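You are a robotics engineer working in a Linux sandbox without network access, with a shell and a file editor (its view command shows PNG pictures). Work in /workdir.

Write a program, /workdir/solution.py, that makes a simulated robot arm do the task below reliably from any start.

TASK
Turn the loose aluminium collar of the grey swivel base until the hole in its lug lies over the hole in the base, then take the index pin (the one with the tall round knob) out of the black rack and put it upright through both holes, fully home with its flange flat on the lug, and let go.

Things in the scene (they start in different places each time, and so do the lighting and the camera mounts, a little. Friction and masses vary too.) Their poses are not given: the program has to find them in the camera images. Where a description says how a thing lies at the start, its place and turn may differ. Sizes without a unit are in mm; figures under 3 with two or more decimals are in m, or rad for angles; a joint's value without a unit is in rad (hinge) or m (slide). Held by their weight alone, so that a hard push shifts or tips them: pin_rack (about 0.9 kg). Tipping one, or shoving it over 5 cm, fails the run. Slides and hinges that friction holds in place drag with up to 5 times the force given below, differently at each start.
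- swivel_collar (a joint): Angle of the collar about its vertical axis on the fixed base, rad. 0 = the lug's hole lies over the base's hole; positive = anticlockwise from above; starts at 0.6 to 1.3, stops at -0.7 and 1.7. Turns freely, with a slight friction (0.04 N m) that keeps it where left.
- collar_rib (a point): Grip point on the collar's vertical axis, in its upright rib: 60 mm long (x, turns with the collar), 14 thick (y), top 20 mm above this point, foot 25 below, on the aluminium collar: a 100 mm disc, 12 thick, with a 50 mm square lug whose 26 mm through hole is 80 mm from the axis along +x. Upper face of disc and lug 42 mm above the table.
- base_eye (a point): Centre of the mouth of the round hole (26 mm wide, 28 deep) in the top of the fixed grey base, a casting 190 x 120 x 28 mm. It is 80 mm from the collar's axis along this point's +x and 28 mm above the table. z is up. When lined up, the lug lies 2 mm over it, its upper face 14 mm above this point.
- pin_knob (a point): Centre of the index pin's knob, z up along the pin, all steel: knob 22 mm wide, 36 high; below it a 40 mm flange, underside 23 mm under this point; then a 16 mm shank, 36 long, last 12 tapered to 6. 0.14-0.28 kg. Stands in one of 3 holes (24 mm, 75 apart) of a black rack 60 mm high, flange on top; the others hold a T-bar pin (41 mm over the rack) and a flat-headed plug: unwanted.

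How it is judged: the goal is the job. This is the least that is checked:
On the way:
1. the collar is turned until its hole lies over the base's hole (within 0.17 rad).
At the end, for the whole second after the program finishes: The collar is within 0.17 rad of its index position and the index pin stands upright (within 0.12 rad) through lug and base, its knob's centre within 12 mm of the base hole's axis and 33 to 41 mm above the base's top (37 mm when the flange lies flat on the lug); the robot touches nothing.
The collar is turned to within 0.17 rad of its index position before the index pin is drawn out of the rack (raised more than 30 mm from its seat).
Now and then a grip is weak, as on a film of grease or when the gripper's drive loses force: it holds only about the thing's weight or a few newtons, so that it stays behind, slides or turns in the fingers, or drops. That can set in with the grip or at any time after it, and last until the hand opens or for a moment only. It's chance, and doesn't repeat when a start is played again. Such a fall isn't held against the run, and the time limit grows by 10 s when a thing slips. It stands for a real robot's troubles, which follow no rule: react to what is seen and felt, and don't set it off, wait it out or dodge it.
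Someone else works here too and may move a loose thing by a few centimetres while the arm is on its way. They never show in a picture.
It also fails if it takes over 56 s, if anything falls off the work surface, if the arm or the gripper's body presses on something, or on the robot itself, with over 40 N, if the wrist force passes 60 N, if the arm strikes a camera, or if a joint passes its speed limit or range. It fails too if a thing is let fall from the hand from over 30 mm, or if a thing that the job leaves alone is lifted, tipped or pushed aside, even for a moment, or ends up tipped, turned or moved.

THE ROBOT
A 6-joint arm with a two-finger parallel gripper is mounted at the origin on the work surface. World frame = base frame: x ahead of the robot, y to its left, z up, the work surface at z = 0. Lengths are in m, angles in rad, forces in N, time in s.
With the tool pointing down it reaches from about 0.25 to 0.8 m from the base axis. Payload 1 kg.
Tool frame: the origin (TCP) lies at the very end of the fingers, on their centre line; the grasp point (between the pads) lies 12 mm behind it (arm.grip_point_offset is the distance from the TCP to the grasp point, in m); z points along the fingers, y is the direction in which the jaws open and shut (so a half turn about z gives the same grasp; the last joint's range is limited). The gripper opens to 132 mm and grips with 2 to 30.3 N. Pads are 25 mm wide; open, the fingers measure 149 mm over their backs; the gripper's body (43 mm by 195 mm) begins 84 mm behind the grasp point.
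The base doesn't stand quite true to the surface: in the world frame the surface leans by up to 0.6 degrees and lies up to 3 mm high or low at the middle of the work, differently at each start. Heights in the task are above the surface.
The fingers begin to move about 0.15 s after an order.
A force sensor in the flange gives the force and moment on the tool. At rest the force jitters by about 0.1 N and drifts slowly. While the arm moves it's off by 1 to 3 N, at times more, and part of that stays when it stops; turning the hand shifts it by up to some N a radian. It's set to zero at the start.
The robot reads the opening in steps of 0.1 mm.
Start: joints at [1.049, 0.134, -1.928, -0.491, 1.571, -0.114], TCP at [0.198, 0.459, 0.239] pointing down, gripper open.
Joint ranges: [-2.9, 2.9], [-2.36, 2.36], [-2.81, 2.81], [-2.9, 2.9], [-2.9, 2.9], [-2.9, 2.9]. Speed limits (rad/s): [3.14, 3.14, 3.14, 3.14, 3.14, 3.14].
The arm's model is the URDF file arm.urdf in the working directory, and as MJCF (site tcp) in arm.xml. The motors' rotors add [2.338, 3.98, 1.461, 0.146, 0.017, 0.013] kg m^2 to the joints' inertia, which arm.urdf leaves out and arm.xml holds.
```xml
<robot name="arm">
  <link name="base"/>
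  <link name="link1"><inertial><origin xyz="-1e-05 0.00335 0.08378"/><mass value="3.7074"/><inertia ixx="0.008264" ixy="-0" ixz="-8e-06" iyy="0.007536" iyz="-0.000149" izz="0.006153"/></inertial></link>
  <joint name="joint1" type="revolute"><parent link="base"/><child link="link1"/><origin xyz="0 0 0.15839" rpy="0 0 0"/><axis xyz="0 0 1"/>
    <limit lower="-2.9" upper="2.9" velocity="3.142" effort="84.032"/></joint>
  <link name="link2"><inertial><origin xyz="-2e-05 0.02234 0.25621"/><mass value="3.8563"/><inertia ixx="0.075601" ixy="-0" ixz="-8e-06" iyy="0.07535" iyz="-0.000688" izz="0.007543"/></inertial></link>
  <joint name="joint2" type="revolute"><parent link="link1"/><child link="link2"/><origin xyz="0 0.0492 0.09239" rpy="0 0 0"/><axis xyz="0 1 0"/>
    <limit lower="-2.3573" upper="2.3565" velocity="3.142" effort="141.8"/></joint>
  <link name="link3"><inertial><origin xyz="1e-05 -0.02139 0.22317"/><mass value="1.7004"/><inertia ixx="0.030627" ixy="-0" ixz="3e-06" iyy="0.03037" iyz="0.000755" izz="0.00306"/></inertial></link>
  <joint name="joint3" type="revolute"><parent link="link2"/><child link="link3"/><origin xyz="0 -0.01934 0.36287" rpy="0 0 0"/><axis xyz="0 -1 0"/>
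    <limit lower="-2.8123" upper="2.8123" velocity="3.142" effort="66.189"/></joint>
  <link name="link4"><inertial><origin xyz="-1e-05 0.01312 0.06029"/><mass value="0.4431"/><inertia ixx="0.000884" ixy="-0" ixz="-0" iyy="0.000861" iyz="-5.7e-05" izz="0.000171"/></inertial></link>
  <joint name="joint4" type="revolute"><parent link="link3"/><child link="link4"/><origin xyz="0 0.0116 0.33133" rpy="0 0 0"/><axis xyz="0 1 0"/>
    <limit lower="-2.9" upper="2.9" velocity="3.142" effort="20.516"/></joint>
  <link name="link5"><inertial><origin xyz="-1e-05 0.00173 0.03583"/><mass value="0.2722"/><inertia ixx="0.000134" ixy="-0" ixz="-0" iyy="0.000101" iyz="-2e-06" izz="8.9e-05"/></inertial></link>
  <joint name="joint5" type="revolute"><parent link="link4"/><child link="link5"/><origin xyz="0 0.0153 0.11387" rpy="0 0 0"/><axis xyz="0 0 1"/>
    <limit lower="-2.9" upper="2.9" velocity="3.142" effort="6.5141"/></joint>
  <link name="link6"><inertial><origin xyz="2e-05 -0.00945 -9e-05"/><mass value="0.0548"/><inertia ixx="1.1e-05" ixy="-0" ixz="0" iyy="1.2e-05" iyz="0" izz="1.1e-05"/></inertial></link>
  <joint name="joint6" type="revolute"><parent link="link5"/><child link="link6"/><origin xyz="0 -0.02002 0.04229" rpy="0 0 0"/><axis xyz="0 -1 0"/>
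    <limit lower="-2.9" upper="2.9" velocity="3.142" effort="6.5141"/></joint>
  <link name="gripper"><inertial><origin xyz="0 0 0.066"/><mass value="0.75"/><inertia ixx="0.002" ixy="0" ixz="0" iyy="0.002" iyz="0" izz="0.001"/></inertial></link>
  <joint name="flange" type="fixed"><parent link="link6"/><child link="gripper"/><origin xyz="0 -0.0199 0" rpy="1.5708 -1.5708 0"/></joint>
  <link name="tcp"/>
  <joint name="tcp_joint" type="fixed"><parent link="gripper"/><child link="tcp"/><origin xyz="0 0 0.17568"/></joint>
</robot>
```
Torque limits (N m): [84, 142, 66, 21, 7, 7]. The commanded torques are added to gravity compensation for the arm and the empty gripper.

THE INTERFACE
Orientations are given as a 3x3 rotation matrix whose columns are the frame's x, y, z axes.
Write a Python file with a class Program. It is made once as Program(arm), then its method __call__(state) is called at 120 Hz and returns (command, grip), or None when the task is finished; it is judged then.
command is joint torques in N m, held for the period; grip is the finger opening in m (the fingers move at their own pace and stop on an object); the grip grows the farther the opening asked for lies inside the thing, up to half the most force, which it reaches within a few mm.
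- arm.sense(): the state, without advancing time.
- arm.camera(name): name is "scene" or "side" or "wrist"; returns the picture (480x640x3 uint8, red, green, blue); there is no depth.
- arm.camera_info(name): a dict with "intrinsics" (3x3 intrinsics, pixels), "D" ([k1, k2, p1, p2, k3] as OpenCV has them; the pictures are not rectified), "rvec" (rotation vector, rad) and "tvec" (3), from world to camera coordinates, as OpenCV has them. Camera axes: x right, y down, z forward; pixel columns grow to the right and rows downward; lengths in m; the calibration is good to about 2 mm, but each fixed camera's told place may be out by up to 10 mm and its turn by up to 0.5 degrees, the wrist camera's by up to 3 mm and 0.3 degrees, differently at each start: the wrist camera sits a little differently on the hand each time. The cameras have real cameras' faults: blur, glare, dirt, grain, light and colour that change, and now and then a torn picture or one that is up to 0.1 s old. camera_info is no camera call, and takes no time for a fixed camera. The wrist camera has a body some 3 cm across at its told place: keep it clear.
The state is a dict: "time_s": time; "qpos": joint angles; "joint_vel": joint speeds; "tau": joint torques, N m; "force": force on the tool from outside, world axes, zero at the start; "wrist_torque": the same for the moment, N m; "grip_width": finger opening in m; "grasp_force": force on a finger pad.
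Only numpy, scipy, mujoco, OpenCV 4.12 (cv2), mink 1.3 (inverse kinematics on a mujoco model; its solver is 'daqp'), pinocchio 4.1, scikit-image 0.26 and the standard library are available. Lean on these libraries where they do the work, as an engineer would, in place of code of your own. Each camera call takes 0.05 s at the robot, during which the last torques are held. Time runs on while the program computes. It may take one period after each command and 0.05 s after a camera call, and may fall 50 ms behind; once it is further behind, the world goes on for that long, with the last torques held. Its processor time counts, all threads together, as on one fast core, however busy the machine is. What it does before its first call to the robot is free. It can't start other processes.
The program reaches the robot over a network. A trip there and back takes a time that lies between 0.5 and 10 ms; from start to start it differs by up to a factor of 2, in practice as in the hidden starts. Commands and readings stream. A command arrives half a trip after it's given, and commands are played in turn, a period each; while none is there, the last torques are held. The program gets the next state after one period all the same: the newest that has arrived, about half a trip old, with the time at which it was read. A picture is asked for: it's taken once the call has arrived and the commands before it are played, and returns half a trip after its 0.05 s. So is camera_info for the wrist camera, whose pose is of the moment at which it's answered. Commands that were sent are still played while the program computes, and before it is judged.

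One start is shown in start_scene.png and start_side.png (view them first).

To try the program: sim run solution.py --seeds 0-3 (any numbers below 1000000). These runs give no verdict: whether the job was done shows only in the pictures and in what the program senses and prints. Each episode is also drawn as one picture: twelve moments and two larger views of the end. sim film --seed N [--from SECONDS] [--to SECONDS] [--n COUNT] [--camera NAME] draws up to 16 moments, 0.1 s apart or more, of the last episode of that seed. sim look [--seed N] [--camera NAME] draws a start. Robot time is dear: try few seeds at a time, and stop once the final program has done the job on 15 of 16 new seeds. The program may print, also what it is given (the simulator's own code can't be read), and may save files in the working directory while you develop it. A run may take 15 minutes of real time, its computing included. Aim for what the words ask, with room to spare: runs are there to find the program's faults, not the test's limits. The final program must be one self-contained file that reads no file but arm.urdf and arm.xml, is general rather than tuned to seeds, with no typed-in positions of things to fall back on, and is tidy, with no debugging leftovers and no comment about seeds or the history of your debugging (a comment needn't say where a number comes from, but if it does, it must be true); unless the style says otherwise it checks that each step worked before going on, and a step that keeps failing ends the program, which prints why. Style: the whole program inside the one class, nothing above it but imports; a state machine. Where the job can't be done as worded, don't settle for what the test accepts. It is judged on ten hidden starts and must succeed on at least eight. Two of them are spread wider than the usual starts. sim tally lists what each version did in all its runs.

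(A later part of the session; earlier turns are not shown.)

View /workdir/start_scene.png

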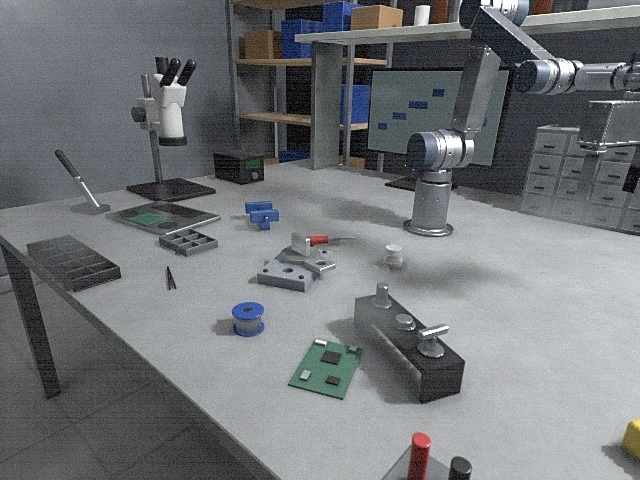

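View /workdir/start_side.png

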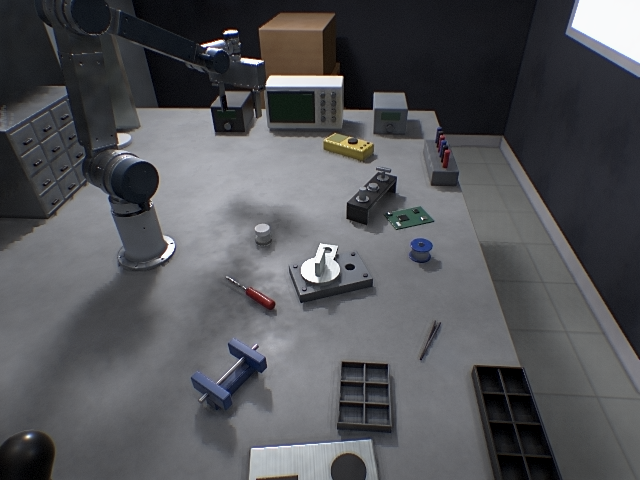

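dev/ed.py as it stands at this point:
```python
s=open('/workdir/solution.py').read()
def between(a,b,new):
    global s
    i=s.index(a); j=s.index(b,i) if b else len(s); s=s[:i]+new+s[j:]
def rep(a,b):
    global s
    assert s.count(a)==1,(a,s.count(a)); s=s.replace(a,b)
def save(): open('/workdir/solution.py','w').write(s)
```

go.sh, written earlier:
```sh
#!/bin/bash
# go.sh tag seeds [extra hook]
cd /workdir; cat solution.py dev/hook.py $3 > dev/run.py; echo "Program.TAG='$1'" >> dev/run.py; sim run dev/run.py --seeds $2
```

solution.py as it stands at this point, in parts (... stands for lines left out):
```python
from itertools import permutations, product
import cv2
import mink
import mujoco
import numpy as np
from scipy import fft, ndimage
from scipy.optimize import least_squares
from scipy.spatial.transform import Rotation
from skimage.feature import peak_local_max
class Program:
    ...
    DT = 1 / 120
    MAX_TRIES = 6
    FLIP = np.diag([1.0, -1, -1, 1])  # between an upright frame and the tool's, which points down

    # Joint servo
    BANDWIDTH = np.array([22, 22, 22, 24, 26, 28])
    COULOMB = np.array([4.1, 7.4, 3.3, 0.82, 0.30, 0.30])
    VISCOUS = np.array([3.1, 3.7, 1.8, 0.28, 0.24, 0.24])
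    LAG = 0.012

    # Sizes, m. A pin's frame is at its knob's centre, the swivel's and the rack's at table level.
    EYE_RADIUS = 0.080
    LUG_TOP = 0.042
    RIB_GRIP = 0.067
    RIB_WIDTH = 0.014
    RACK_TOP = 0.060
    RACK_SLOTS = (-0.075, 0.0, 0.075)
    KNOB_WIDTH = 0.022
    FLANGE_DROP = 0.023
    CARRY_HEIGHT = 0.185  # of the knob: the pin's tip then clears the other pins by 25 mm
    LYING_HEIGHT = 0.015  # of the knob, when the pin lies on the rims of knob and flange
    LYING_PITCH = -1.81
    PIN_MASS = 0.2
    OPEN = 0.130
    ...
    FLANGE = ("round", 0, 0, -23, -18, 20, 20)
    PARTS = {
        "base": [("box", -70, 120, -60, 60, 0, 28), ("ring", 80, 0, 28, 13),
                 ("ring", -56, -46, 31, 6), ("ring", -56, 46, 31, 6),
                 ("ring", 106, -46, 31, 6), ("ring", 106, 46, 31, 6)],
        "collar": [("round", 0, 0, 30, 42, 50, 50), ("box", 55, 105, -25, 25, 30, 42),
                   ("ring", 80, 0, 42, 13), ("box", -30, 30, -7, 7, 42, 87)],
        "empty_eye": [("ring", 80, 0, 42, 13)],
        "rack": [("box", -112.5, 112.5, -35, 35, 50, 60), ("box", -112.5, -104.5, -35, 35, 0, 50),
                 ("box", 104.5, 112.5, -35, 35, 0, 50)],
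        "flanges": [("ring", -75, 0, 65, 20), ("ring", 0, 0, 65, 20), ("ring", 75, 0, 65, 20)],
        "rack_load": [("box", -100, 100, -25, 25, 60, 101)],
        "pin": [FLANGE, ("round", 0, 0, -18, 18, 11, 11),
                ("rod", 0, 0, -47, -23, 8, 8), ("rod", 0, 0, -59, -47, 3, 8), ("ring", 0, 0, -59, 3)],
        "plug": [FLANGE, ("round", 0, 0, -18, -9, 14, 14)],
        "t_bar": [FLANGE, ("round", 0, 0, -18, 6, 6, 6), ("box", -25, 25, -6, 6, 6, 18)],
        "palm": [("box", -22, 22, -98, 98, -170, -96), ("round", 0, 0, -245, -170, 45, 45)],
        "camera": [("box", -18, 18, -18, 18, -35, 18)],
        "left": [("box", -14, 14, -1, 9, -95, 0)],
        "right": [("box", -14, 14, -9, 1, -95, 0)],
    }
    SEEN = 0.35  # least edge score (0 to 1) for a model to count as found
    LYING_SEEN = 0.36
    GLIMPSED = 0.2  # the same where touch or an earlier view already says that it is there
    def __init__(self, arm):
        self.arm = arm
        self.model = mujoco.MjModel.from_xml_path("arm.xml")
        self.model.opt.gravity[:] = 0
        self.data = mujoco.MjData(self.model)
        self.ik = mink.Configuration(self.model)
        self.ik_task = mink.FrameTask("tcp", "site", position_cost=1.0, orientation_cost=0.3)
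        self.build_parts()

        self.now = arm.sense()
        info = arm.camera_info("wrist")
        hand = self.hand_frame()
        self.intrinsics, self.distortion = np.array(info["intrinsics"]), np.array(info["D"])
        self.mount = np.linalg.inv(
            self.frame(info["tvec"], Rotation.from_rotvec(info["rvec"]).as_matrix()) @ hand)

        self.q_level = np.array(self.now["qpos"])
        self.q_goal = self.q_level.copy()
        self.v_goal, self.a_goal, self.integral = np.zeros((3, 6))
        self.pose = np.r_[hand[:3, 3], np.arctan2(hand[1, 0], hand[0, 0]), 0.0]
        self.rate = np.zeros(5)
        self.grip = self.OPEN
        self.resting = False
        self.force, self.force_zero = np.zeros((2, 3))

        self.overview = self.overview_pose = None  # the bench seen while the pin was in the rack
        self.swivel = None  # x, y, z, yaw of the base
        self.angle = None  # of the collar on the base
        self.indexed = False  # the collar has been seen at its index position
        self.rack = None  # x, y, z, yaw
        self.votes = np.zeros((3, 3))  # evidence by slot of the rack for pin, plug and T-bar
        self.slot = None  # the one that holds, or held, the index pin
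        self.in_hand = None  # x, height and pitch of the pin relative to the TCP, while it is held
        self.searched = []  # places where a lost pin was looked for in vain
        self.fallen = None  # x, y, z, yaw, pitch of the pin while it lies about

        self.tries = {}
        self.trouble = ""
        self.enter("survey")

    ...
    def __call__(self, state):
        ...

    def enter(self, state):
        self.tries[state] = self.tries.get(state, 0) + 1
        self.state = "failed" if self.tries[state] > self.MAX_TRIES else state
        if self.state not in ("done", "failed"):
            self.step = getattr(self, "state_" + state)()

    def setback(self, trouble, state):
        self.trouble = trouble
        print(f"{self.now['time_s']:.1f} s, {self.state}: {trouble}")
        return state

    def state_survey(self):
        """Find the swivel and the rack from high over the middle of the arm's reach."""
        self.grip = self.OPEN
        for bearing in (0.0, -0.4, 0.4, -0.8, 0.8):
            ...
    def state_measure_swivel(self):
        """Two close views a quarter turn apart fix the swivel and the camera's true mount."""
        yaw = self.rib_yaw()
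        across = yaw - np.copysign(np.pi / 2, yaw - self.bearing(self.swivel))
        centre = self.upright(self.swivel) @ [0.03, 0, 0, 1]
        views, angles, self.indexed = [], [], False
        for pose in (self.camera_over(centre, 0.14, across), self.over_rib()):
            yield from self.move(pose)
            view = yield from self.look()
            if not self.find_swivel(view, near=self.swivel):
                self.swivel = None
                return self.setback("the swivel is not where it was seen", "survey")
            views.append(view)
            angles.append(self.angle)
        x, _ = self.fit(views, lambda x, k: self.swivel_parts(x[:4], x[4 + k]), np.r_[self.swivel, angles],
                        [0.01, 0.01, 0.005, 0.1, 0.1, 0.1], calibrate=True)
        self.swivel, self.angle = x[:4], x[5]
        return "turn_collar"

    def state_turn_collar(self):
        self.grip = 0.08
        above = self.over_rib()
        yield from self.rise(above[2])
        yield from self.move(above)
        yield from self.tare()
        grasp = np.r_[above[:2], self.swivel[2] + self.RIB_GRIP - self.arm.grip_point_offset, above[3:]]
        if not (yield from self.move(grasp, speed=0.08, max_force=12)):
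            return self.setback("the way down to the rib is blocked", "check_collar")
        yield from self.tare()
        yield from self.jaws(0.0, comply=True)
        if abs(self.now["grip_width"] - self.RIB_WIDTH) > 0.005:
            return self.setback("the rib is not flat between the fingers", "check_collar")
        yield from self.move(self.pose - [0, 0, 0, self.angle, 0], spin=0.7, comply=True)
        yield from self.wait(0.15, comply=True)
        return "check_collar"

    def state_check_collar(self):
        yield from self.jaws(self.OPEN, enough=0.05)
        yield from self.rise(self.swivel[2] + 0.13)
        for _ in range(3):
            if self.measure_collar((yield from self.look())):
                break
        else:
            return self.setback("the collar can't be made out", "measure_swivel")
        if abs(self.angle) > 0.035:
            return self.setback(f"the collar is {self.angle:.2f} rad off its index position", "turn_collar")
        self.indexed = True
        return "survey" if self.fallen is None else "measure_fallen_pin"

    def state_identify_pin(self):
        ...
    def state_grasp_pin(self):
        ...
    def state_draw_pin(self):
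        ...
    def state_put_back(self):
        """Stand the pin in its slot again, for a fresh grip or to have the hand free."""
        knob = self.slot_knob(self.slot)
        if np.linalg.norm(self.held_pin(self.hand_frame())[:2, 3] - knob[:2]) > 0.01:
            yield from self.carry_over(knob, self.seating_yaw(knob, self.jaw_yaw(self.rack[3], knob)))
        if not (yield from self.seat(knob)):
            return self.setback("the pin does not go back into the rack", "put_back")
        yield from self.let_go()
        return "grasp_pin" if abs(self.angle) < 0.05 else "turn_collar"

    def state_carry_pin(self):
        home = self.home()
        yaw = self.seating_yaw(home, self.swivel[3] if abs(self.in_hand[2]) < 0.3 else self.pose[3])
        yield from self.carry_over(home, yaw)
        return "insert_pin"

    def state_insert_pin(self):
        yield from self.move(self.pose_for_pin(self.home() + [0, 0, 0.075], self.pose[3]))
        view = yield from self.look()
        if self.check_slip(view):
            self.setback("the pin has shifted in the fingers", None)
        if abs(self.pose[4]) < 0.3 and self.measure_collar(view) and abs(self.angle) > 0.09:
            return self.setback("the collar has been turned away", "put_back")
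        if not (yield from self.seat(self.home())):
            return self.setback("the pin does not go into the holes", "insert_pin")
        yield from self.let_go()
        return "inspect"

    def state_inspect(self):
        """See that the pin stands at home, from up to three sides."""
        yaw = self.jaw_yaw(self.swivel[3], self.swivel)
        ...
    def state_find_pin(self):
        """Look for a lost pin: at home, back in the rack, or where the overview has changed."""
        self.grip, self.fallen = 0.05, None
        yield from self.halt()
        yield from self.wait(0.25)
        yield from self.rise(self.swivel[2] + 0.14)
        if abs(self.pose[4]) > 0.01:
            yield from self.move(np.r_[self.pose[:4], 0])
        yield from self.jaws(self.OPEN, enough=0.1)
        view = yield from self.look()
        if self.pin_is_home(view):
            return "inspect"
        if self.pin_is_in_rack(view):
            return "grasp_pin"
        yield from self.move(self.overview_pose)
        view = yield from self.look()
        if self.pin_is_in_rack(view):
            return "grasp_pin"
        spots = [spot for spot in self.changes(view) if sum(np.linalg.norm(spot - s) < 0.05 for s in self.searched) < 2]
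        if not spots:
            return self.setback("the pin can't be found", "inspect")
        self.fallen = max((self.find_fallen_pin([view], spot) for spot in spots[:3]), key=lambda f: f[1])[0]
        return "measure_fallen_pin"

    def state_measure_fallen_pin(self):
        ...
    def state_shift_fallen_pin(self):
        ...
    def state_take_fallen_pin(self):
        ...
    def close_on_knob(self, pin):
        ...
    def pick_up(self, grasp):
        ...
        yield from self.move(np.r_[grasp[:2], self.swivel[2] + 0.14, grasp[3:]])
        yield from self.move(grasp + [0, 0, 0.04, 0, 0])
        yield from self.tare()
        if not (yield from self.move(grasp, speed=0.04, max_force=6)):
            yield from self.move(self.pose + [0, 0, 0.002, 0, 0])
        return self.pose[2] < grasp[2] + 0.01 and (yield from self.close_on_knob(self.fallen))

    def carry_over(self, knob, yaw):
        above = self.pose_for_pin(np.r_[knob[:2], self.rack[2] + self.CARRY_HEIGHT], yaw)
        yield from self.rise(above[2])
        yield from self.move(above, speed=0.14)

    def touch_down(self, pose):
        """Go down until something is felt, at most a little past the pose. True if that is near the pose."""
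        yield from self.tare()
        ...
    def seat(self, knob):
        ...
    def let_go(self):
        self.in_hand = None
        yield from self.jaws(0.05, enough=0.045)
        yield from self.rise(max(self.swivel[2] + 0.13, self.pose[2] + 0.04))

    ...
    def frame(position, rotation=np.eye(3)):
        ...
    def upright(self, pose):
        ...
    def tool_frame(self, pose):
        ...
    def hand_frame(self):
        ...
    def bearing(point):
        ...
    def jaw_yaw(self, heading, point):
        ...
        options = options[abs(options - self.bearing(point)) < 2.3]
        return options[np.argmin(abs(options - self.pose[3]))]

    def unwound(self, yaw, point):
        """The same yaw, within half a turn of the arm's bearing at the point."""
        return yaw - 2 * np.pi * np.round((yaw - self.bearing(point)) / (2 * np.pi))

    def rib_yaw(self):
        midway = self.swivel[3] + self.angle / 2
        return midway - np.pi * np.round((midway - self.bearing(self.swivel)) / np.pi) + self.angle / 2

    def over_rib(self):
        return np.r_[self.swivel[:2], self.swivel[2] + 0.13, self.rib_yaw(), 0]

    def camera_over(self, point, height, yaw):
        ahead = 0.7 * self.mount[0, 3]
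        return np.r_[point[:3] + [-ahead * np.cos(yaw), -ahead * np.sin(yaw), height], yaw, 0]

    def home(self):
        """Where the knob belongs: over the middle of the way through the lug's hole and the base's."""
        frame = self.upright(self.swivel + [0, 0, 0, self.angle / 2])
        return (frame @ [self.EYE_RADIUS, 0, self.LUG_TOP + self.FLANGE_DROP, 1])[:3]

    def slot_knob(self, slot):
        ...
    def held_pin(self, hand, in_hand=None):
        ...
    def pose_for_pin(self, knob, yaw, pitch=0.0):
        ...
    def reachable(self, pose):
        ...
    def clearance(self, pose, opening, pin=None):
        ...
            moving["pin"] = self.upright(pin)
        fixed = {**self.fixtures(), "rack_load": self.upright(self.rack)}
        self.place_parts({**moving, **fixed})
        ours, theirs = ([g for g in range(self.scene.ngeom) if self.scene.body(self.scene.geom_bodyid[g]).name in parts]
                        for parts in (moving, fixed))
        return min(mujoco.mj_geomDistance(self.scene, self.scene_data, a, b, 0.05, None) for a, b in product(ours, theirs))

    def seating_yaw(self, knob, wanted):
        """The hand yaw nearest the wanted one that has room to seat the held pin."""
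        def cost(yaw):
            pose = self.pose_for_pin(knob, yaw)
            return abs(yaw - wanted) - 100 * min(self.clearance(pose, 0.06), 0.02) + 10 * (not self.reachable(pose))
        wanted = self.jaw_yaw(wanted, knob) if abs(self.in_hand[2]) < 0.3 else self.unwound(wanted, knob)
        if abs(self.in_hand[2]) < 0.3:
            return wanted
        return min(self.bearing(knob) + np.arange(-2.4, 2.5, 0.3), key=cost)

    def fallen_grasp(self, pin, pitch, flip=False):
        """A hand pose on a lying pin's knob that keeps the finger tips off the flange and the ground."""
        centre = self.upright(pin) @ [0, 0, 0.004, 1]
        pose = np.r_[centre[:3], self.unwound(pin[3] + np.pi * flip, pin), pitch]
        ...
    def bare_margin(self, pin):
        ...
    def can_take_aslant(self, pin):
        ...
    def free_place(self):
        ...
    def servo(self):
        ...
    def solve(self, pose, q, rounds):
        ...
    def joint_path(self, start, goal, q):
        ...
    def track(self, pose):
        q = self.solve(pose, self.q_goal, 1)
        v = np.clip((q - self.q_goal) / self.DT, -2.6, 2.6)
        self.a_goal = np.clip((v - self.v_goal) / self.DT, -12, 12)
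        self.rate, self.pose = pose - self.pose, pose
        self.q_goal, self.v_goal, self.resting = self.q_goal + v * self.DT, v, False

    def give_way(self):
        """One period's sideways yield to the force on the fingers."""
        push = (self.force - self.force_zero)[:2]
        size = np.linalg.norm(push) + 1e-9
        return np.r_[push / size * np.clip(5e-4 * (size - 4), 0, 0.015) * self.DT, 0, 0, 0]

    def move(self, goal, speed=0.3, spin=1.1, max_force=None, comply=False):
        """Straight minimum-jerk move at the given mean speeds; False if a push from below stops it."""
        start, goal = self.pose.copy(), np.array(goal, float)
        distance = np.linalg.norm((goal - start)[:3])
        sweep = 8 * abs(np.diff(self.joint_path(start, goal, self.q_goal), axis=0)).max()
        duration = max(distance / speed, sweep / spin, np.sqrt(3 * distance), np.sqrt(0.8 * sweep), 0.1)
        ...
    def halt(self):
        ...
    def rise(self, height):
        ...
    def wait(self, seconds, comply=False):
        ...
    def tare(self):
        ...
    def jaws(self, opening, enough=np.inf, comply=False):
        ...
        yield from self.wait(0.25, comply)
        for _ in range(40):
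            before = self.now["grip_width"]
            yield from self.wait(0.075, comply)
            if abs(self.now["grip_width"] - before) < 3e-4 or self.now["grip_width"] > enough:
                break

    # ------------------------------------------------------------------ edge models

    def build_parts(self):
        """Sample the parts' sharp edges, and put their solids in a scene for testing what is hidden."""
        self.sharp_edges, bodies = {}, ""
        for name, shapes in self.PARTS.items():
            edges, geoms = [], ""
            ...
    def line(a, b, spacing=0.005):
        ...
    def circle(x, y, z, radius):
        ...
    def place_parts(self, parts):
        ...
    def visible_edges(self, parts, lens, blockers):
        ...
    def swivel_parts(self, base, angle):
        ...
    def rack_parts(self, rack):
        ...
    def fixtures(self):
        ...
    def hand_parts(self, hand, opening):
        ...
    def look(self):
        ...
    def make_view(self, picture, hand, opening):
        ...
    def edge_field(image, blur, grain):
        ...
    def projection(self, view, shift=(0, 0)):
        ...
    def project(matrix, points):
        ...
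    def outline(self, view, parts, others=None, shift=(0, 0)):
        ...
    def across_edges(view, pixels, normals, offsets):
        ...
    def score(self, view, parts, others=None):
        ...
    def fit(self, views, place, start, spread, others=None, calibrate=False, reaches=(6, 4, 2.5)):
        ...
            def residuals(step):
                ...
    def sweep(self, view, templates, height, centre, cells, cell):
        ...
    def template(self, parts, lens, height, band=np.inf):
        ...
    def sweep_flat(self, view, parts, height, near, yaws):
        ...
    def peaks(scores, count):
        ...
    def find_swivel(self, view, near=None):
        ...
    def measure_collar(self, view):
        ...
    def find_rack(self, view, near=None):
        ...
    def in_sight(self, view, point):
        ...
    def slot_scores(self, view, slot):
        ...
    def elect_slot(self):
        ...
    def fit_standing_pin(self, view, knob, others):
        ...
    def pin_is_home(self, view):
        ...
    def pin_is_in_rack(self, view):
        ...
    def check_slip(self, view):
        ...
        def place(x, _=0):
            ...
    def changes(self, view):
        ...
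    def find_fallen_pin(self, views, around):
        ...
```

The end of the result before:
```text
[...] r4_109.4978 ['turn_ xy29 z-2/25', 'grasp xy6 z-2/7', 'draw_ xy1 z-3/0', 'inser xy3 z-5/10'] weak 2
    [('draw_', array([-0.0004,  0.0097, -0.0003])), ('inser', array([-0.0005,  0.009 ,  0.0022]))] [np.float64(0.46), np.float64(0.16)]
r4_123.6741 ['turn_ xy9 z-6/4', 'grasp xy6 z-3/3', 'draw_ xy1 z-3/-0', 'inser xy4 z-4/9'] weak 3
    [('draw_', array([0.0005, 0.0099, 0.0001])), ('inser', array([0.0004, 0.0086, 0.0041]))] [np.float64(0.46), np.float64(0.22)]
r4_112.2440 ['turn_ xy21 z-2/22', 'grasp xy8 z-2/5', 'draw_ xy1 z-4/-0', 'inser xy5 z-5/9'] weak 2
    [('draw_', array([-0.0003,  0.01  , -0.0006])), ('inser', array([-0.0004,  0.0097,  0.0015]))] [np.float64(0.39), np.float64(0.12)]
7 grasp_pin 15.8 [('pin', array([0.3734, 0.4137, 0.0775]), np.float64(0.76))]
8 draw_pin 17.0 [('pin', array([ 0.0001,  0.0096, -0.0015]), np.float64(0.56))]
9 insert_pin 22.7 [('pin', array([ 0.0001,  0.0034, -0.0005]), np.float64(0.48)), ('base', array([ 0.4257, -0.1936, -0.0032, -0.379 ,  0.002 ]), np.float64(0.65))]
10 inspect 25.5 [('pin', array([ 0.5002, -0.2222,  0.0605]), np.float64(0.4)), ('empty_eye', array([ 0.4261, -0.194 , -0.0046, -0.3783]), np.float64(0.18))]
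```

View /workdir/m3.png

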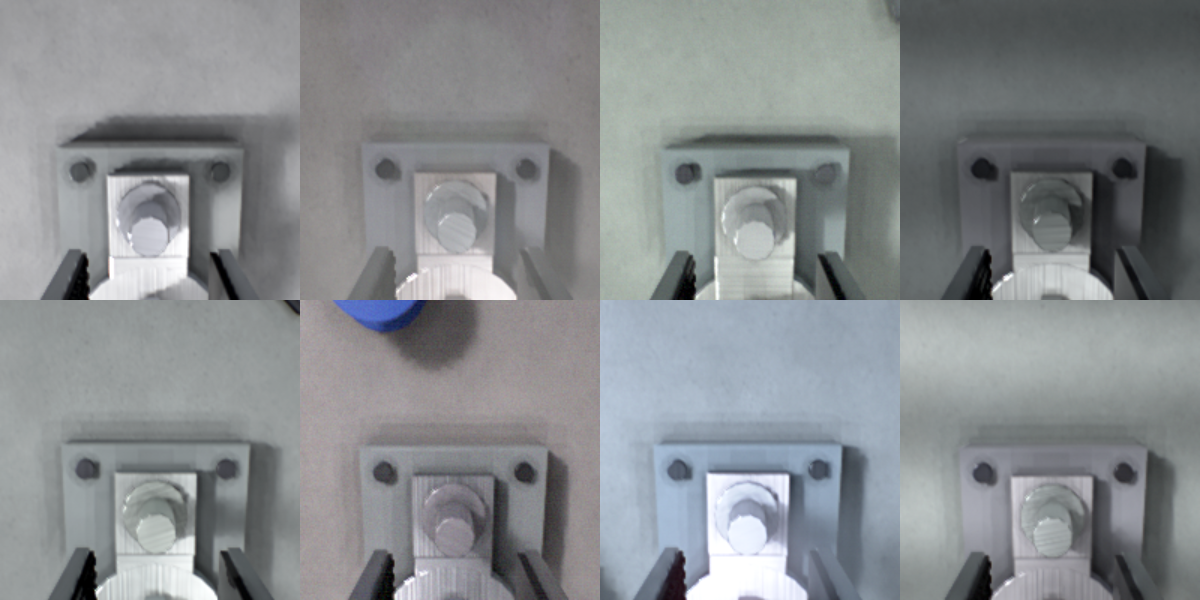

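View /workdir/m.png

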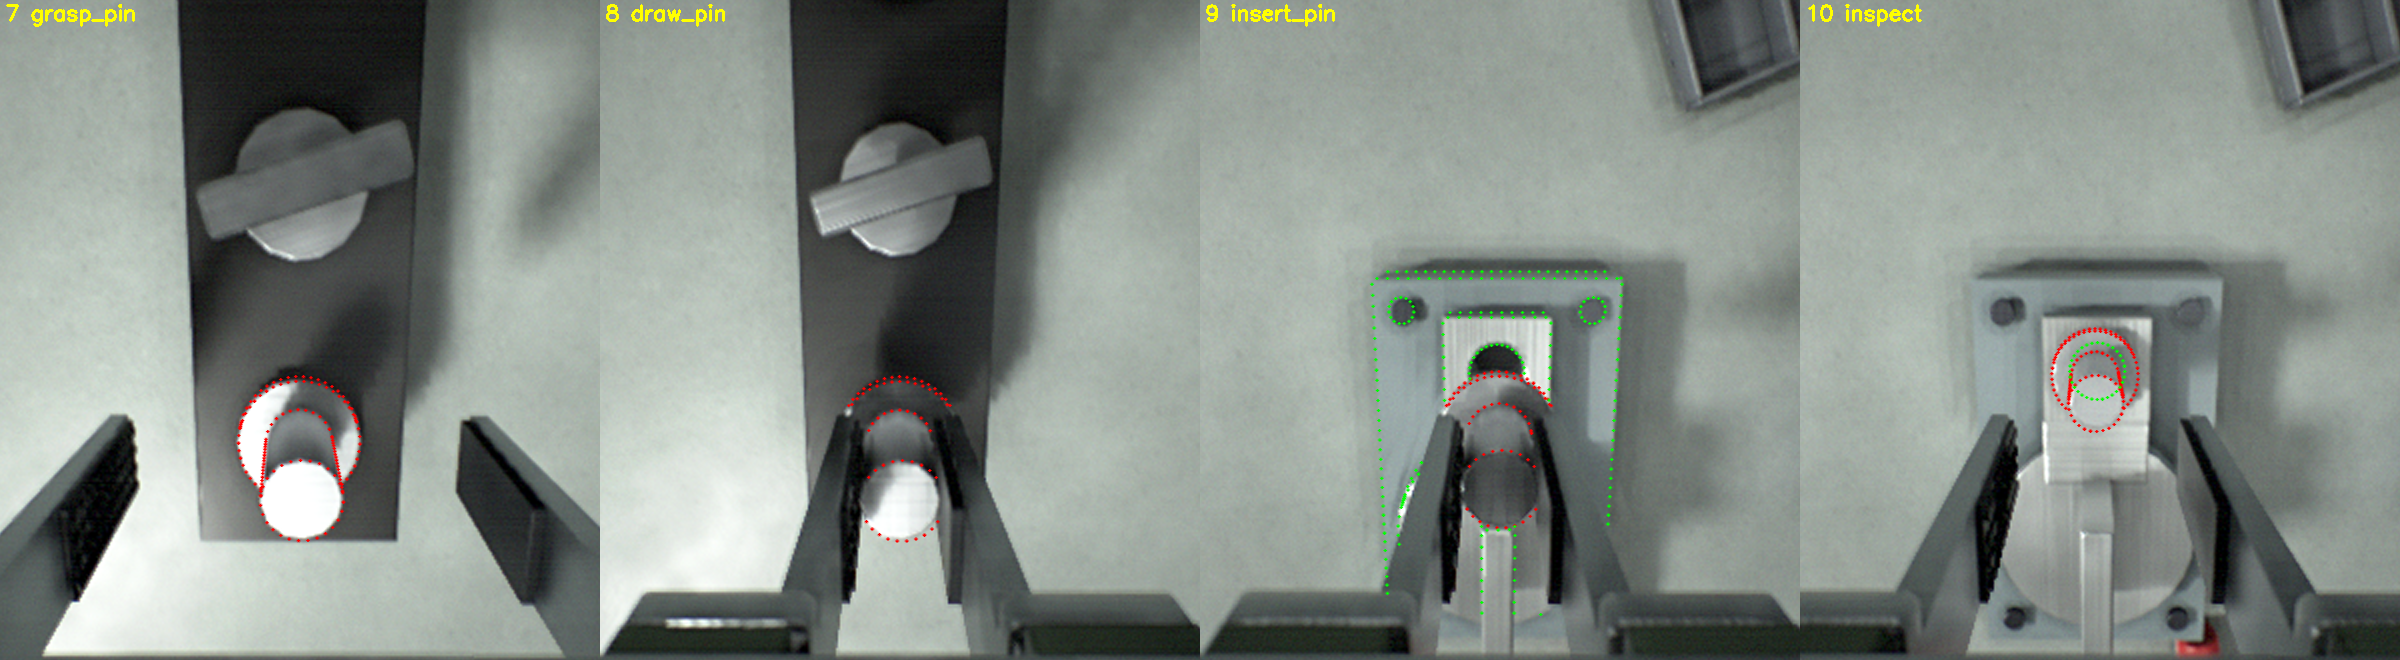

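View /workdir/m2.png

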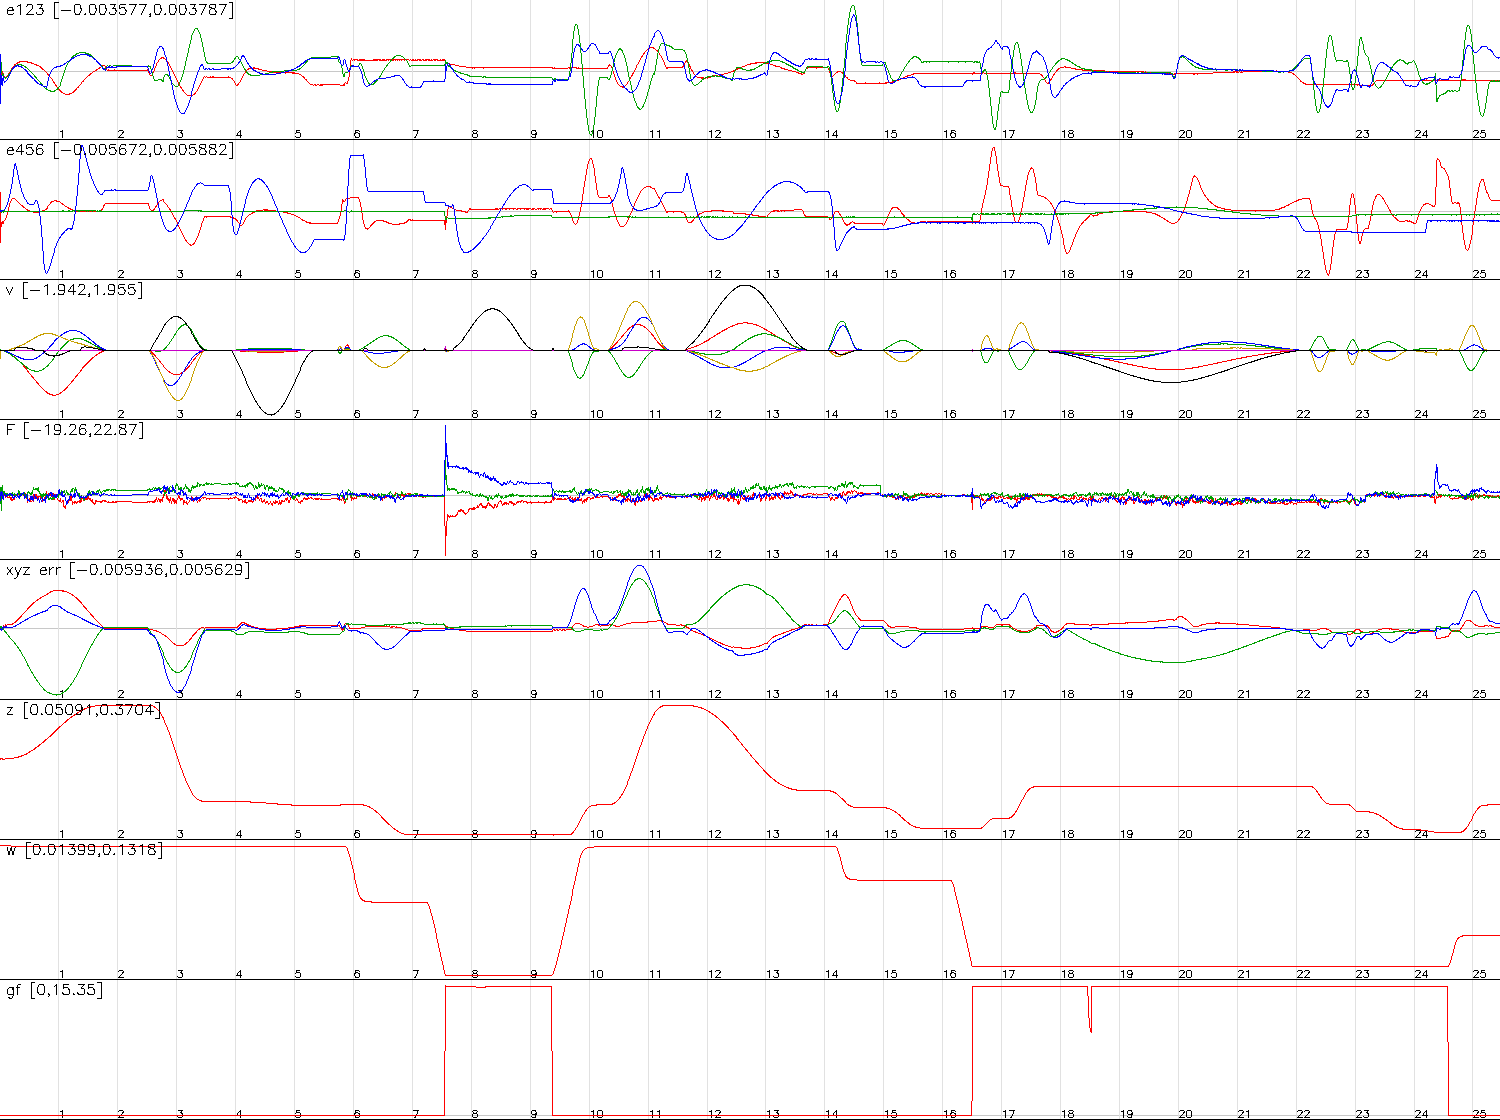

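```bash
cd /workdir; cat > dev/edit5.py <<'E'
from ed import *
between('    def give_way','    def move','''    def give_way(self):
        """One period's yield to the force on the fingers."""
        push = self.force - self.force_zero
        size = np.linalg.norm(push) + 1e-9
        return np.r_[push / size * np.clip(5e-4 * (size - 4), 0, 0.015) * self.DT, 0, 0]

''')
between('    def jaws','    # ------------------------------------------------------------------ edge models','''    def open_jaws(self, opening):
        self.grip = opening
        for _ in range(20):
            if self.now["grip_width"] > opening - 0.005:
                break
            yield from self.wait(0.05)

    def close_jaws(self, width):
        """Close on a thing, slowly over the last millimetres. True if it has the expected width."""
        self.grip = width + 0.008
        yield from self.wait(0.4)
        yield from self.tare()
        for self.grip in np.linspace(self.grip, width - 0.002, 48):
            yield from self.wait(self.DT, comply=True)
        self.grip = 0.0
        yield from self.wait(0.3, comply=True)
        return abs(self.now["grip_width"] - width) < 0.004

''')
rep('''        yield from self.tare()
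        yield from self.jaws(0.0, comply=True)
        if abs(self.now["grip_width"] - self.RIB_WIDTH) > 0.005:
''','''        if not (yield from self.close_jaws(self.RIB_WIDTH)):
''')
rep('''        yield from self.tare()
        yield from self.jaws(0.0, comply=True)
        if abs(self.now["grip_width"] - self.KNOB_WIDTH) > 0.004:
            yield from self.jaws(opening)
''','''        if not (yield from self.close_jaws(self.KNOB_WIDTH)):
            yield from self.open_jaws(opening)
''')
between('        yield from self.jaws(self.OPEN, enough=0.05)','        else:\n            return self.setback("the collar can','''        yield from self.let_go()
        self.grip = self.OPEN
        for height in (0.13, 0.15, 0.17):
            yield from self.move(self.camera_over(self.swivel_centre(), height, self.pose[3]))
            if self.measure_collar((yield from self.look())):
                break
''')
rep('''        centre = self.upright(self.swivel) @ [0.03, 0, 0, 1]
''','')
rep('self.camera_over(centre, 0.14, across)','self.camera_over(self.swivel_centre(), 0.14, across)')
rep('''    def home(self):''','''    def swivel_centre(self):
        return self.upright(self.swivel) @ [0.04, 0, 0, 1]

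    def home(self):''')
rep('self.jaws(self.OPEN, enough=0.1)','self.open_jaws(self.OPEN)')
rep('self.jaws(0.05, enough=0.045)','self.open_jaws(0.05)')
rep('''        self.grip, self.fallen = 0.05, None
        yield from self.halt()
        yield from self.wait(0.25)
''','''        self.fallen = None
        yield from self.halt()
        yield from self.open_jaws(0.05)
''')
between('    def rib_yaw','    def over_rib','''    def rib_yaw(self):
        """The hand yaw along the rib, with the camera over the lug if the last joint allows it."""
        yaw = self.unwound(self.swivel[3] + self.angle / 2, self.swivel)
        if abs(yaw - self.bearing(self.swivel)) + abs(self.angle) / 2 > 2.5:
            yaw = self.unwound(yaw + np.pi, self.swivel)
        return yaw + self.angle / 2

''')
rep('''        return np.r_[point[:3] + [-ahead * np.cos(yaw), -ahead * np.sin(yaw), height], yaw, 0]
''','''        tcp = point[:2] - ahead * np.array([np.cos(yaw), np.sin(yaw)])
        radius = np.linalg.norm(tcp)
        return np.r_[tcp * np.clip(radius, *self.REACH) / radius, point[2] + height, yaw, 0]
''')
rep('''    LAG = 0.012
''','''    LAG = 0.012
    REACH = (0.26, 0.80)
''')
rep('''        if abs(self.pose[4]) < 0.3 and self.measure_collar(view) and abs(self.angle) > 0.09:
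            return self.setback("the collar has been turned away", "put_back")
''','''        if abs(self.pose[4]) < 0.3 and self.measure_collar(view) and abs(self.angle) > 0.09:
            if self.measure_collar((yield from self.look())) and abs(self.angle) > 0.09:
                return self.setback("the collar has been turned away", "put_back")
''')
rep('''            self.setback("the pin has shifted in the fingers", None)
''','''            self.report("the pin has shifted in the fingers")
''')
rep('''    def setback(self, trouble, state):
        self.trouble = trouble
        print(f"{self.now['time_s']:.1f} s, {self.state}: {trouble}")
''','''    def report(self, event):
        print(f"{self.now['time_s']:.1f} s, {self.state}: {event}")

    def setback(self, trouble, state):
        self.trouble = trouble
        self.report(trouble)
''')
rep('''        def cost(yaw):
            pose = self.pose_for_pin(knob, yaw)
            return abs(yaw - wanted) - 100 * min(self.clearance(pose, 0.06), 0.02) + 10 * (not self.reachable(pose))
        wanted = self.jaw_yaw(wanted, knob) if abs(self.in_hand[2]) < 0.3 else self.unwound(wanted, knob)
        if abs(self.in_hand[2]) < 0.3:
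            return wanted
''','''        if abs(self.in_hand[2]) < 0.3:
            return self.jaw_yaw(heading, knob)

        def cost(yaw):
            pose = self.pose_for_pin(knob, yaw)
            return abs(yaw - self.pose[3]) - 100 * min(self.clearance(pose, 0.05), 0.02) + 10 * (not self.reachable(pose))

''')
rep('''knob, wanted):
        """The hand yaw nearest the wanted one that has room to seat the held pin."""''','''knob, heading):
        """The hand yaw for seating the held pin: along the heading or, if the hand must lean, where there is room."""''')
rep('self.seating_yaw(knob, self.jaw_yaw(self.rack[3], knob))','self.seating_yaw(knob, self.rack[3])')
rep('''        home = self.home()
        yaw = self.seating_yaw(home, self.swivel[3] if abs(self.in_hand[2]) < 0.3 else self.pose[3])
        yield from self.carry_over(home, yaw)
''','''        yield from self.carry_over(self.home(), self.swivel[3])
''')
rep('self.carry_over(knob, self.seating_yaw(knob, self.rack[3]))','self.carry_over(knob, self.rack[3])')
rep('''    def carry_over(self, knob, yaw):
        above = self.pose_for_pin(np.r_[knob[:2], self.rack[2] + self.CARRY_HEIGHT], yaw)
''','''    def carry_over(self, knob, heading):
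        """Bring the pin, upright, over a point; slowly, so that it is not thrown far if it slips."""
        above = self.pose_for_pin(np.r_[knob[:2], self.rack[2] + self.CARRY_HEIGHT], self.seating_yaw(knob, heading))
''')
save()
E
python3 dev/edit5.py
(cat dev/drop.py; echo "Program.RANGE=(.80,.95)") > dev/drop_late.py; (cat dev/drop.py; echo "Program.RANGE=(.04,.2)") > dev/drop_early.py
cat > dev/weak.py <<'E'
Hooked=Program
class Program(Hooked):
    """dev only: slack first grips, and a stale rack estimate"""
    def enter(s,st):
        if st=='grasp_pin' and 'grasp_pin' not in s.tries: s.rack=s.rack+[.028,-.024,0,.1]
        super().enter(st)
    def __call__(s,st):
        r=super().__call__(st)
        if r is None: return r
        if s.state=='turn_collar' and s.tries[s.state]==1 and r[1]==0 and abs(s.v_goal[5])>.3: return r[0],.024
        if s.state=='draw_pin' and s.tries[s.state]==1: return r[0],.0219
        return r
E
dev/go.sh r5 17-18 dev/drop_late.py; dev/go.sh r6 19-20 dev/drop_early.py; dev/go.sh r7 21 dev/weak.py
```

```text
seed 17: ran (23.94 s, 0.71 s of it while the program computed)
  peaks (forces smoothed over 0.04 s; joint_speed as a share of its limit): {'wrist_N': 5.28, 'joint_speed': 0.65}
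  printed:
    [0.0] survey ang=None lead=0.00 fallen=None hand=None z=0.2376 w=0.1318
    [2.0] measure_swivel ang=0.999 lead=0.41 fallen=None hand=None z=0.3700 w=0.1300
    [5.4] turn_collar ang=1.002 lead=0.41 fallen=None hand=None z=0.1290 w=0.1300
    [9.5] check_collar ang=1.002 lead=0.41 fallen=None hand=None z=0.0565 w=0.0140
    [10.6] survey ang=-0.0 lead=0.41 fallen=None hand=None z=0.1309 w=0.0763
    [12.0] identify_pin ang=-0.0 lead=0.41 fallen=None hand=None z=0.3700 w=0.1300
    [13.4] grasp_pin ang=-0.0 lead=0.82 fallen=None hand=None z=0.1601 w=0.1300
    [16.6] draw_pin ang=-0.0 lead=0.99 fallen=None hand=[-0.0004  0.0099  0.0001] z=0.0771 w=0.0216
    [17.1] carry_pin ang=-0.0 lead=0.99 fallen=None hand=[-0.0005  0.0097  0.0044] z=0.1021 w=0.0216
    DROP at [ 0.5214 -0.2137  0.18    0.0193 -0.0041] 0.9219045289610871
    20.9 s, carry_pin: the pin slipped out of the fingers
    [20.9] find_pin ang=-0.0 lead=0.99 fallen=None hand=None z=0.1800 w=0.0110
    [22.0] inspect ang=-0.0 lead=0.99 fallen=None hand=None z=0.1800 w=0.1299
    [22.6] done ang=-0.0 lead=0.99 fallen=None hand=None z=0.1309 w=0.1300
    Done: the pin is home.
    t=22.6 mount [ 0.0661 -0.0022 -0.1568] sw [ 0.4361 -0.2443  0.0009 -0.1079] ang -0.0003354638594218395 rack [ 0.583   0.1859  0.0047 -1.5879]
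    file r5_69.4295
seed 18: ran (21.85 s, 0.85 s of it while the program computed)
  peaks (forces smoothed over 0.04 s; joint_speed as a share of its limit): {'wrist_N': 12.47, 'joint_speed': 0.65}
  printed:
    [0.0] survey ang=None lead=0.00 fallen=None hand=None z=0.2376 w=0.1318
    [2.0] measure_swivel ang=1.04 lead=0.33 fallen=None hand=None z=0.3700 w=0.1300
    [5.2] turn_collar ang=1.045 lead=0.33 fallen=None hand=None z=0.1330 w=0.1300
    [9.4] check_collar ang=1.045 lead=0.33 fallen=None hand=None z=0.0596 w=0.0140
    [10.6] survey ang=0.011 lead=0.33 fallen=None hand=None z=0.1339 w=0.0801
    [11.7] identify_pin ang=0.011 lead=0.33 fallen=None hand=None z=0.3700 w=0.1300
    [12.9] grasp_pin ang=0.011 lead=0.79 fallen=None hand=None z=0.1601 w=0.1300
    [16.1] draw_pin ang=0.011 lead=1.10 fallen=None hand=[-0.0004  0.0096 -0.0008] z=0.0776 w=0.0216
    [16.5] carry_pin ang=0.011 lead=1.10 fallen=None hand=[-0.0005  0.0091  0.0027] z=0.1026 w=0.0216
    DROP at [ 0.6107 -0.0834  0.1813 -0.0934 -0.0023] 0.8576568604585253
    18.8 s, carry_pin: the pin slipped out of the fingers
    [18.8] find_pin ang=0.011 lead=1.10 fallen=None hand=None z=0.1813 w=0.0110
    [19.9] inspect ang=0.011 lead=1.10 fallen=None hand=None z=0.1813 w=0.1299
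    [20.5] done ang=0.011 lead=1.10 fallen=None hand=None z=0.1339 w=0.1300
    Done: the pin is home.
    t=20.5 mount [ 0.0697 -0.003  -0.1568] sw [ 0.5489 -0.0917  0.0039 -0.3367] ang 0.010620304124277525 rack [0.5402 0.1972 0.0053 1.3642]
    file r5_72.5470
seed 17 drawn, picture: /workdir/pics/film_21_17.png
seed 18 drawn, picture: /workdir/pics/film_21_18.png
2 run
seed 19: ran (23.87 s, 1.38 s of it while the program computed)
  peaks (forces smoothed over 0.04 s; joint_speed as a share of its limit): {'wrist_N': 18.64, 'joint_speed': 0.65}
  printed:
    [0.0] survey ang=None lead=0.00 fallen=None hand=None z=0.2376 w=0.1318
    [2.0] measure_swivel ang=0.665 lead=0.45 fallen=None hand=None z=0.3700 w=0.1300
    [5.3] turn_collar ang=0.667 lead=0.45 fallen=None hand=None z=0.1265 w=0.1300
    [9.0] check_collar ang=0.667 lead=0.45 fallen=None hand=None z=0.0532 w=0.0140
    [10.1] survey ang=0.006 lead=0.45 fallen=None hand=None z=0.1277 w=0.0781
    [11.4] identify_pin ang=0.006 lead=0.45 fallen=None hand=None z=0.3700 w=0.1300
    [13.6] grasp_pin ang=0.006 lead=0.98 fallen=None hand=None z=0.1601 w=0.1300
    [16.8] draw_pin ang=0.006 lead=1.29 fallen=None hand=[-0.0005  0.0095  0.0002] z=0.0744 w=0.0216
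    17.2 s, draw_pin: the pin slides in the fingers
    [17.2] put_back ang=0.006 lead=1.29 fallen=None hand=[-0.0007 -0.016   0.0037] z=0.0994 w=0.0212
    17.4 s, put_back: the pin slipped out of the fingers
    [17.4] find_pin ang=0.006 lead=1.29 fallen=None hand=None z=0.1011 w=0.0100
    [18.9] grasp_pin ang=0.006 lead=1.57 fallen=None hand=None z=0.1377 w=0.1299
    19.4 s, grasp_pin: the rack has been moved
    [19.4] grasp_pin ang=0.006 lead=1.56 fallen=None hand=None z=0.1252 w=0.1020
    20.2 s, grasp_pin: the rack has been moved
    [20.2] grasp_pin ang=0.006 lead=1.73 fallen=None hand=None z=0.1249 w=0.1000
    20.9 s, grasp_pin: the rack has been moved
    [20.9] grasp_pin ang=0.006 lead=1.73 fallen=None hand=None z=0.1248 w=0.1000
    21.7 s, grasp_pin: the rack has been moved
    [21.7] grasp_pin ang=0.006 lead=1.93 fallen=None hand=None z=0.1248 w=0.1000
    22.4 s, grasp_pin: the rack has been moved
    [22.4] failed ang=0.006 lead=1.93 fallen=None hand=None z=0.1247 w=0.1000
    Giving up: the rack has been moved.
    t=22.4 mount [ 0.0681 -0.0009 -0.1568] sw [ 0.4179 -0.2122 -0.0023 -0.3572] ang 0.005823740274533679 rack [ 0.4986  0.1683  0.0017 -1.5353]
    file r6_65.8311
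seed 20: ran (50.52 s, 2.32 s of it while the program computed)
  peaks (forces smoothed over 0.04 s; joint_speed as a share of its limit): {'wrist_N': 13.5, 'joint_speed': 0.65}
  printed:
    [0.0] survey ang=None lead=0.00 fallen=None hand=None z=0.2376 w=0.1318
    [2.0] measure_swivel ang=1.038 lead=0.51 fallen=None hand=None z=0.3700 w=0.1300
    [5.4] turn_collar ang=1.039 lead=0.51 fallen=None hand=None z=0.1285 w=0.1300
    [9.7] check_collar ang=1.039 lead=0.51 fallen=None hand=None z=0.0588 w=0.0140
    [10.9] survey ang=0.006 lead=0.51 fallen=None hand=None z=0.1329 w=0.0781
    [12.2] identify_pin ang=0.006 lead=0.51 fallen=None hand=None z=0.3700 w=0.1300
    [14.3] grasp_pin ang=0.006 lead=1.16 fallen=None hand=None z=0.1600 w=0.1300
    [17.6] draw_pin ang=0.006 lead=1.43 fallen=None hand=[-0.0005  0.0098 -0.0001] z=0.0731 w=0.0216
    [18.0] carry_pin ang=0.006 lead=1.43 fallen=None hand=[-0.0006  0.0093  0.0033] z=0.0981 w=0.0216
    DROP at [ 0.428   0.1579  0.1765 -1.3066 -0.0004] 0.12518597909844786
    19.9 s, carry_pin: the pin slipped out of the fingers
    [19.9] find_pin ang=0.006 lead=1.43 fallen=None hand=None z=0.1765 w=0.0110
    [22.5] measure_fallen_pin ang=0.006 lead=1.59 fallen=[ 0.691   0.0346  0.0179 -0.3086 -1.8349] hand=None z=0.3700 w=0.1300
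    [25.5] shift_fallen_pin ang=0.006 lead=1.59 fallen=[ 0.69    0.0293  0.0178 -0.2903 -1.7903] hand=None z=0.1329 w=0.1300
    [34.2] measure_fallen_pin ang=0.006 lead=1.59 fallen=[ 0.6592  0.033   0.0168 -1.7    -1.81  ] hand=None z=0.1329 w=0.0500
    [36.1] take_fallen_pin ang=0.006 lead=1.59 fallen=[ 0.66    0.0328  0.0192 -1.7021 -1.7945] hand=None z=0.1329 w=0.1300
    [40.4] carry_pin ang=0.006 lead=1.59 fallen=None hand=[-0.0039  0.0035 -0.9697] z=0.0367 w=0.0215
    [44.4] insert_pin ang=0.006 lead=1.59 fallen=None hand=[-0.0039  0.0035 -0.9697] z=0.1806 w=0.0215
    [47.4] inspect ang=0.006 lead=1.59 fallen=None hand=None z=0.1329 w=0.0500
    [49.2] done ang=0.006 lead=1.59 fallen=None hand=None z=0.1329 w=0.0500
    Done: the pin is home.
    t=49.2 mount [ 0.0682 -0.0025 -0.1568] sw [ 0.5032 -0.2568  0.0029  0.0187] ang 0.0061503183774631615 rack [ 0.4096  0.1444  0.0008 -1.5046]
    file r6_65.5865
seed 19 drawn, picture: /workdir/pics/film_23_19.png
seed 20 drawn, picture: /workdir/pics/film_23_20.png
2 run
seed 21: ran (35.42 s, 1.16 s of it while the program computed)
  peaks (forces smoothed over 0.04 s; joint_speed as a share of its limit): {'wrist_N': 8.91, 'joint_speed': 0.65}
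  printed:
    [0.0] survey ang=None lead=0.00 fallen=None hand=None z=0.2376 w=0.1318
    [2.0] measure_swivel ang=1.062 lead=0.27 fallen=None hand=None z=0.3700 w=0.1300
    [5.4] turn_collar ang=1.061 lead=0.27 fallen=None hand=None z=0.1326 w=0.1300
    [9.7] check_collar ang=1.061 lead=0.27 fallen=None hand=None z=0.0589 w=0.0186
    10.8 s, check_collar: the collar is 0.22 rad off its index position
    [10.8] turn_collar ang=0.22 lead=0.27 fallen=None hand=None z=0.1331 w=0.0743
    [14.1] check_collar ang=0.22 lead=0.27 fallen=None hand=None z=0.0590 w=0.0140
    [15.2] survey ang=0.013 lead=0.27 fallen=None hand=None z=0.1331 w=0.0743
    [16.5] identify_pin ang=0.013 lead=0.27 fallen=None hand=None z=0.3700 w=0.1300
    [17.7] grasp_pin ang=0.013 lead=0.87 fallen=None hand=None z=0.1600 w=0.1300
    18.7 s, grasp_pin: the rack has been moved
    [18.7] grasp_pin ang=0.013 lead=1.02 fallen=None hand=None z=0.1241 w=0.1000
    [21.7] draw_pin ang=0.013 lead=1.14 fallen=None hand=[-0.0003  0.0096  0.0008] z=0.0728 w=0.0216
    22.2 s, draw_pin: the pin slides in the fingers
    [22.2] put_back ang=0.013 lead=1.14 fallen=None hand=[-0.0004  0.0083  0.006 ] z=0.0978 w=0.0220
    [23.4] grasp_pin ang=0.013 lead=1.14 fallen=None hand=None z=0.1372 w=0.0500
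    [26.2] draw_pin ang=0.013 lead=1.26 fallen=None hand=[-0.0003  0.0096  0.0013] z=0.0730 w=0.0216
    [26.6] carry_pin ang=0.013 lead=1.26 fallen=None hand=[-0.0004  0.0087  0.0065] z=0.0980 w=0.0216
    [30.8] insert_pin ang=0.013 lead=1.26 fallen=None hand=[-0.0004  0.0087  0.0065] z=0.1770 w=0.0216
    [33.8] inspect ang=0.016 lead=1.26 fallen=None hand=None z=0.1331 w=0.0500
    [34.1] done ang=0.016 lead=1.26 fallen=None hand=None z=0.1331 w=0.0500
    Done: the pin is home.
    t=34.1 mount [ 0.0669 -0.0027 -0.1568] sw [ 0.4134 -0.2363  0.0031 -0.3274] ang 0.016176691517913223 rack [0.5939 0.1575 0.0007 1.2654]
    file r7_64.0119
seed 21 drawn, picture: /workdir/pics/film_24_21.png
1 run
```

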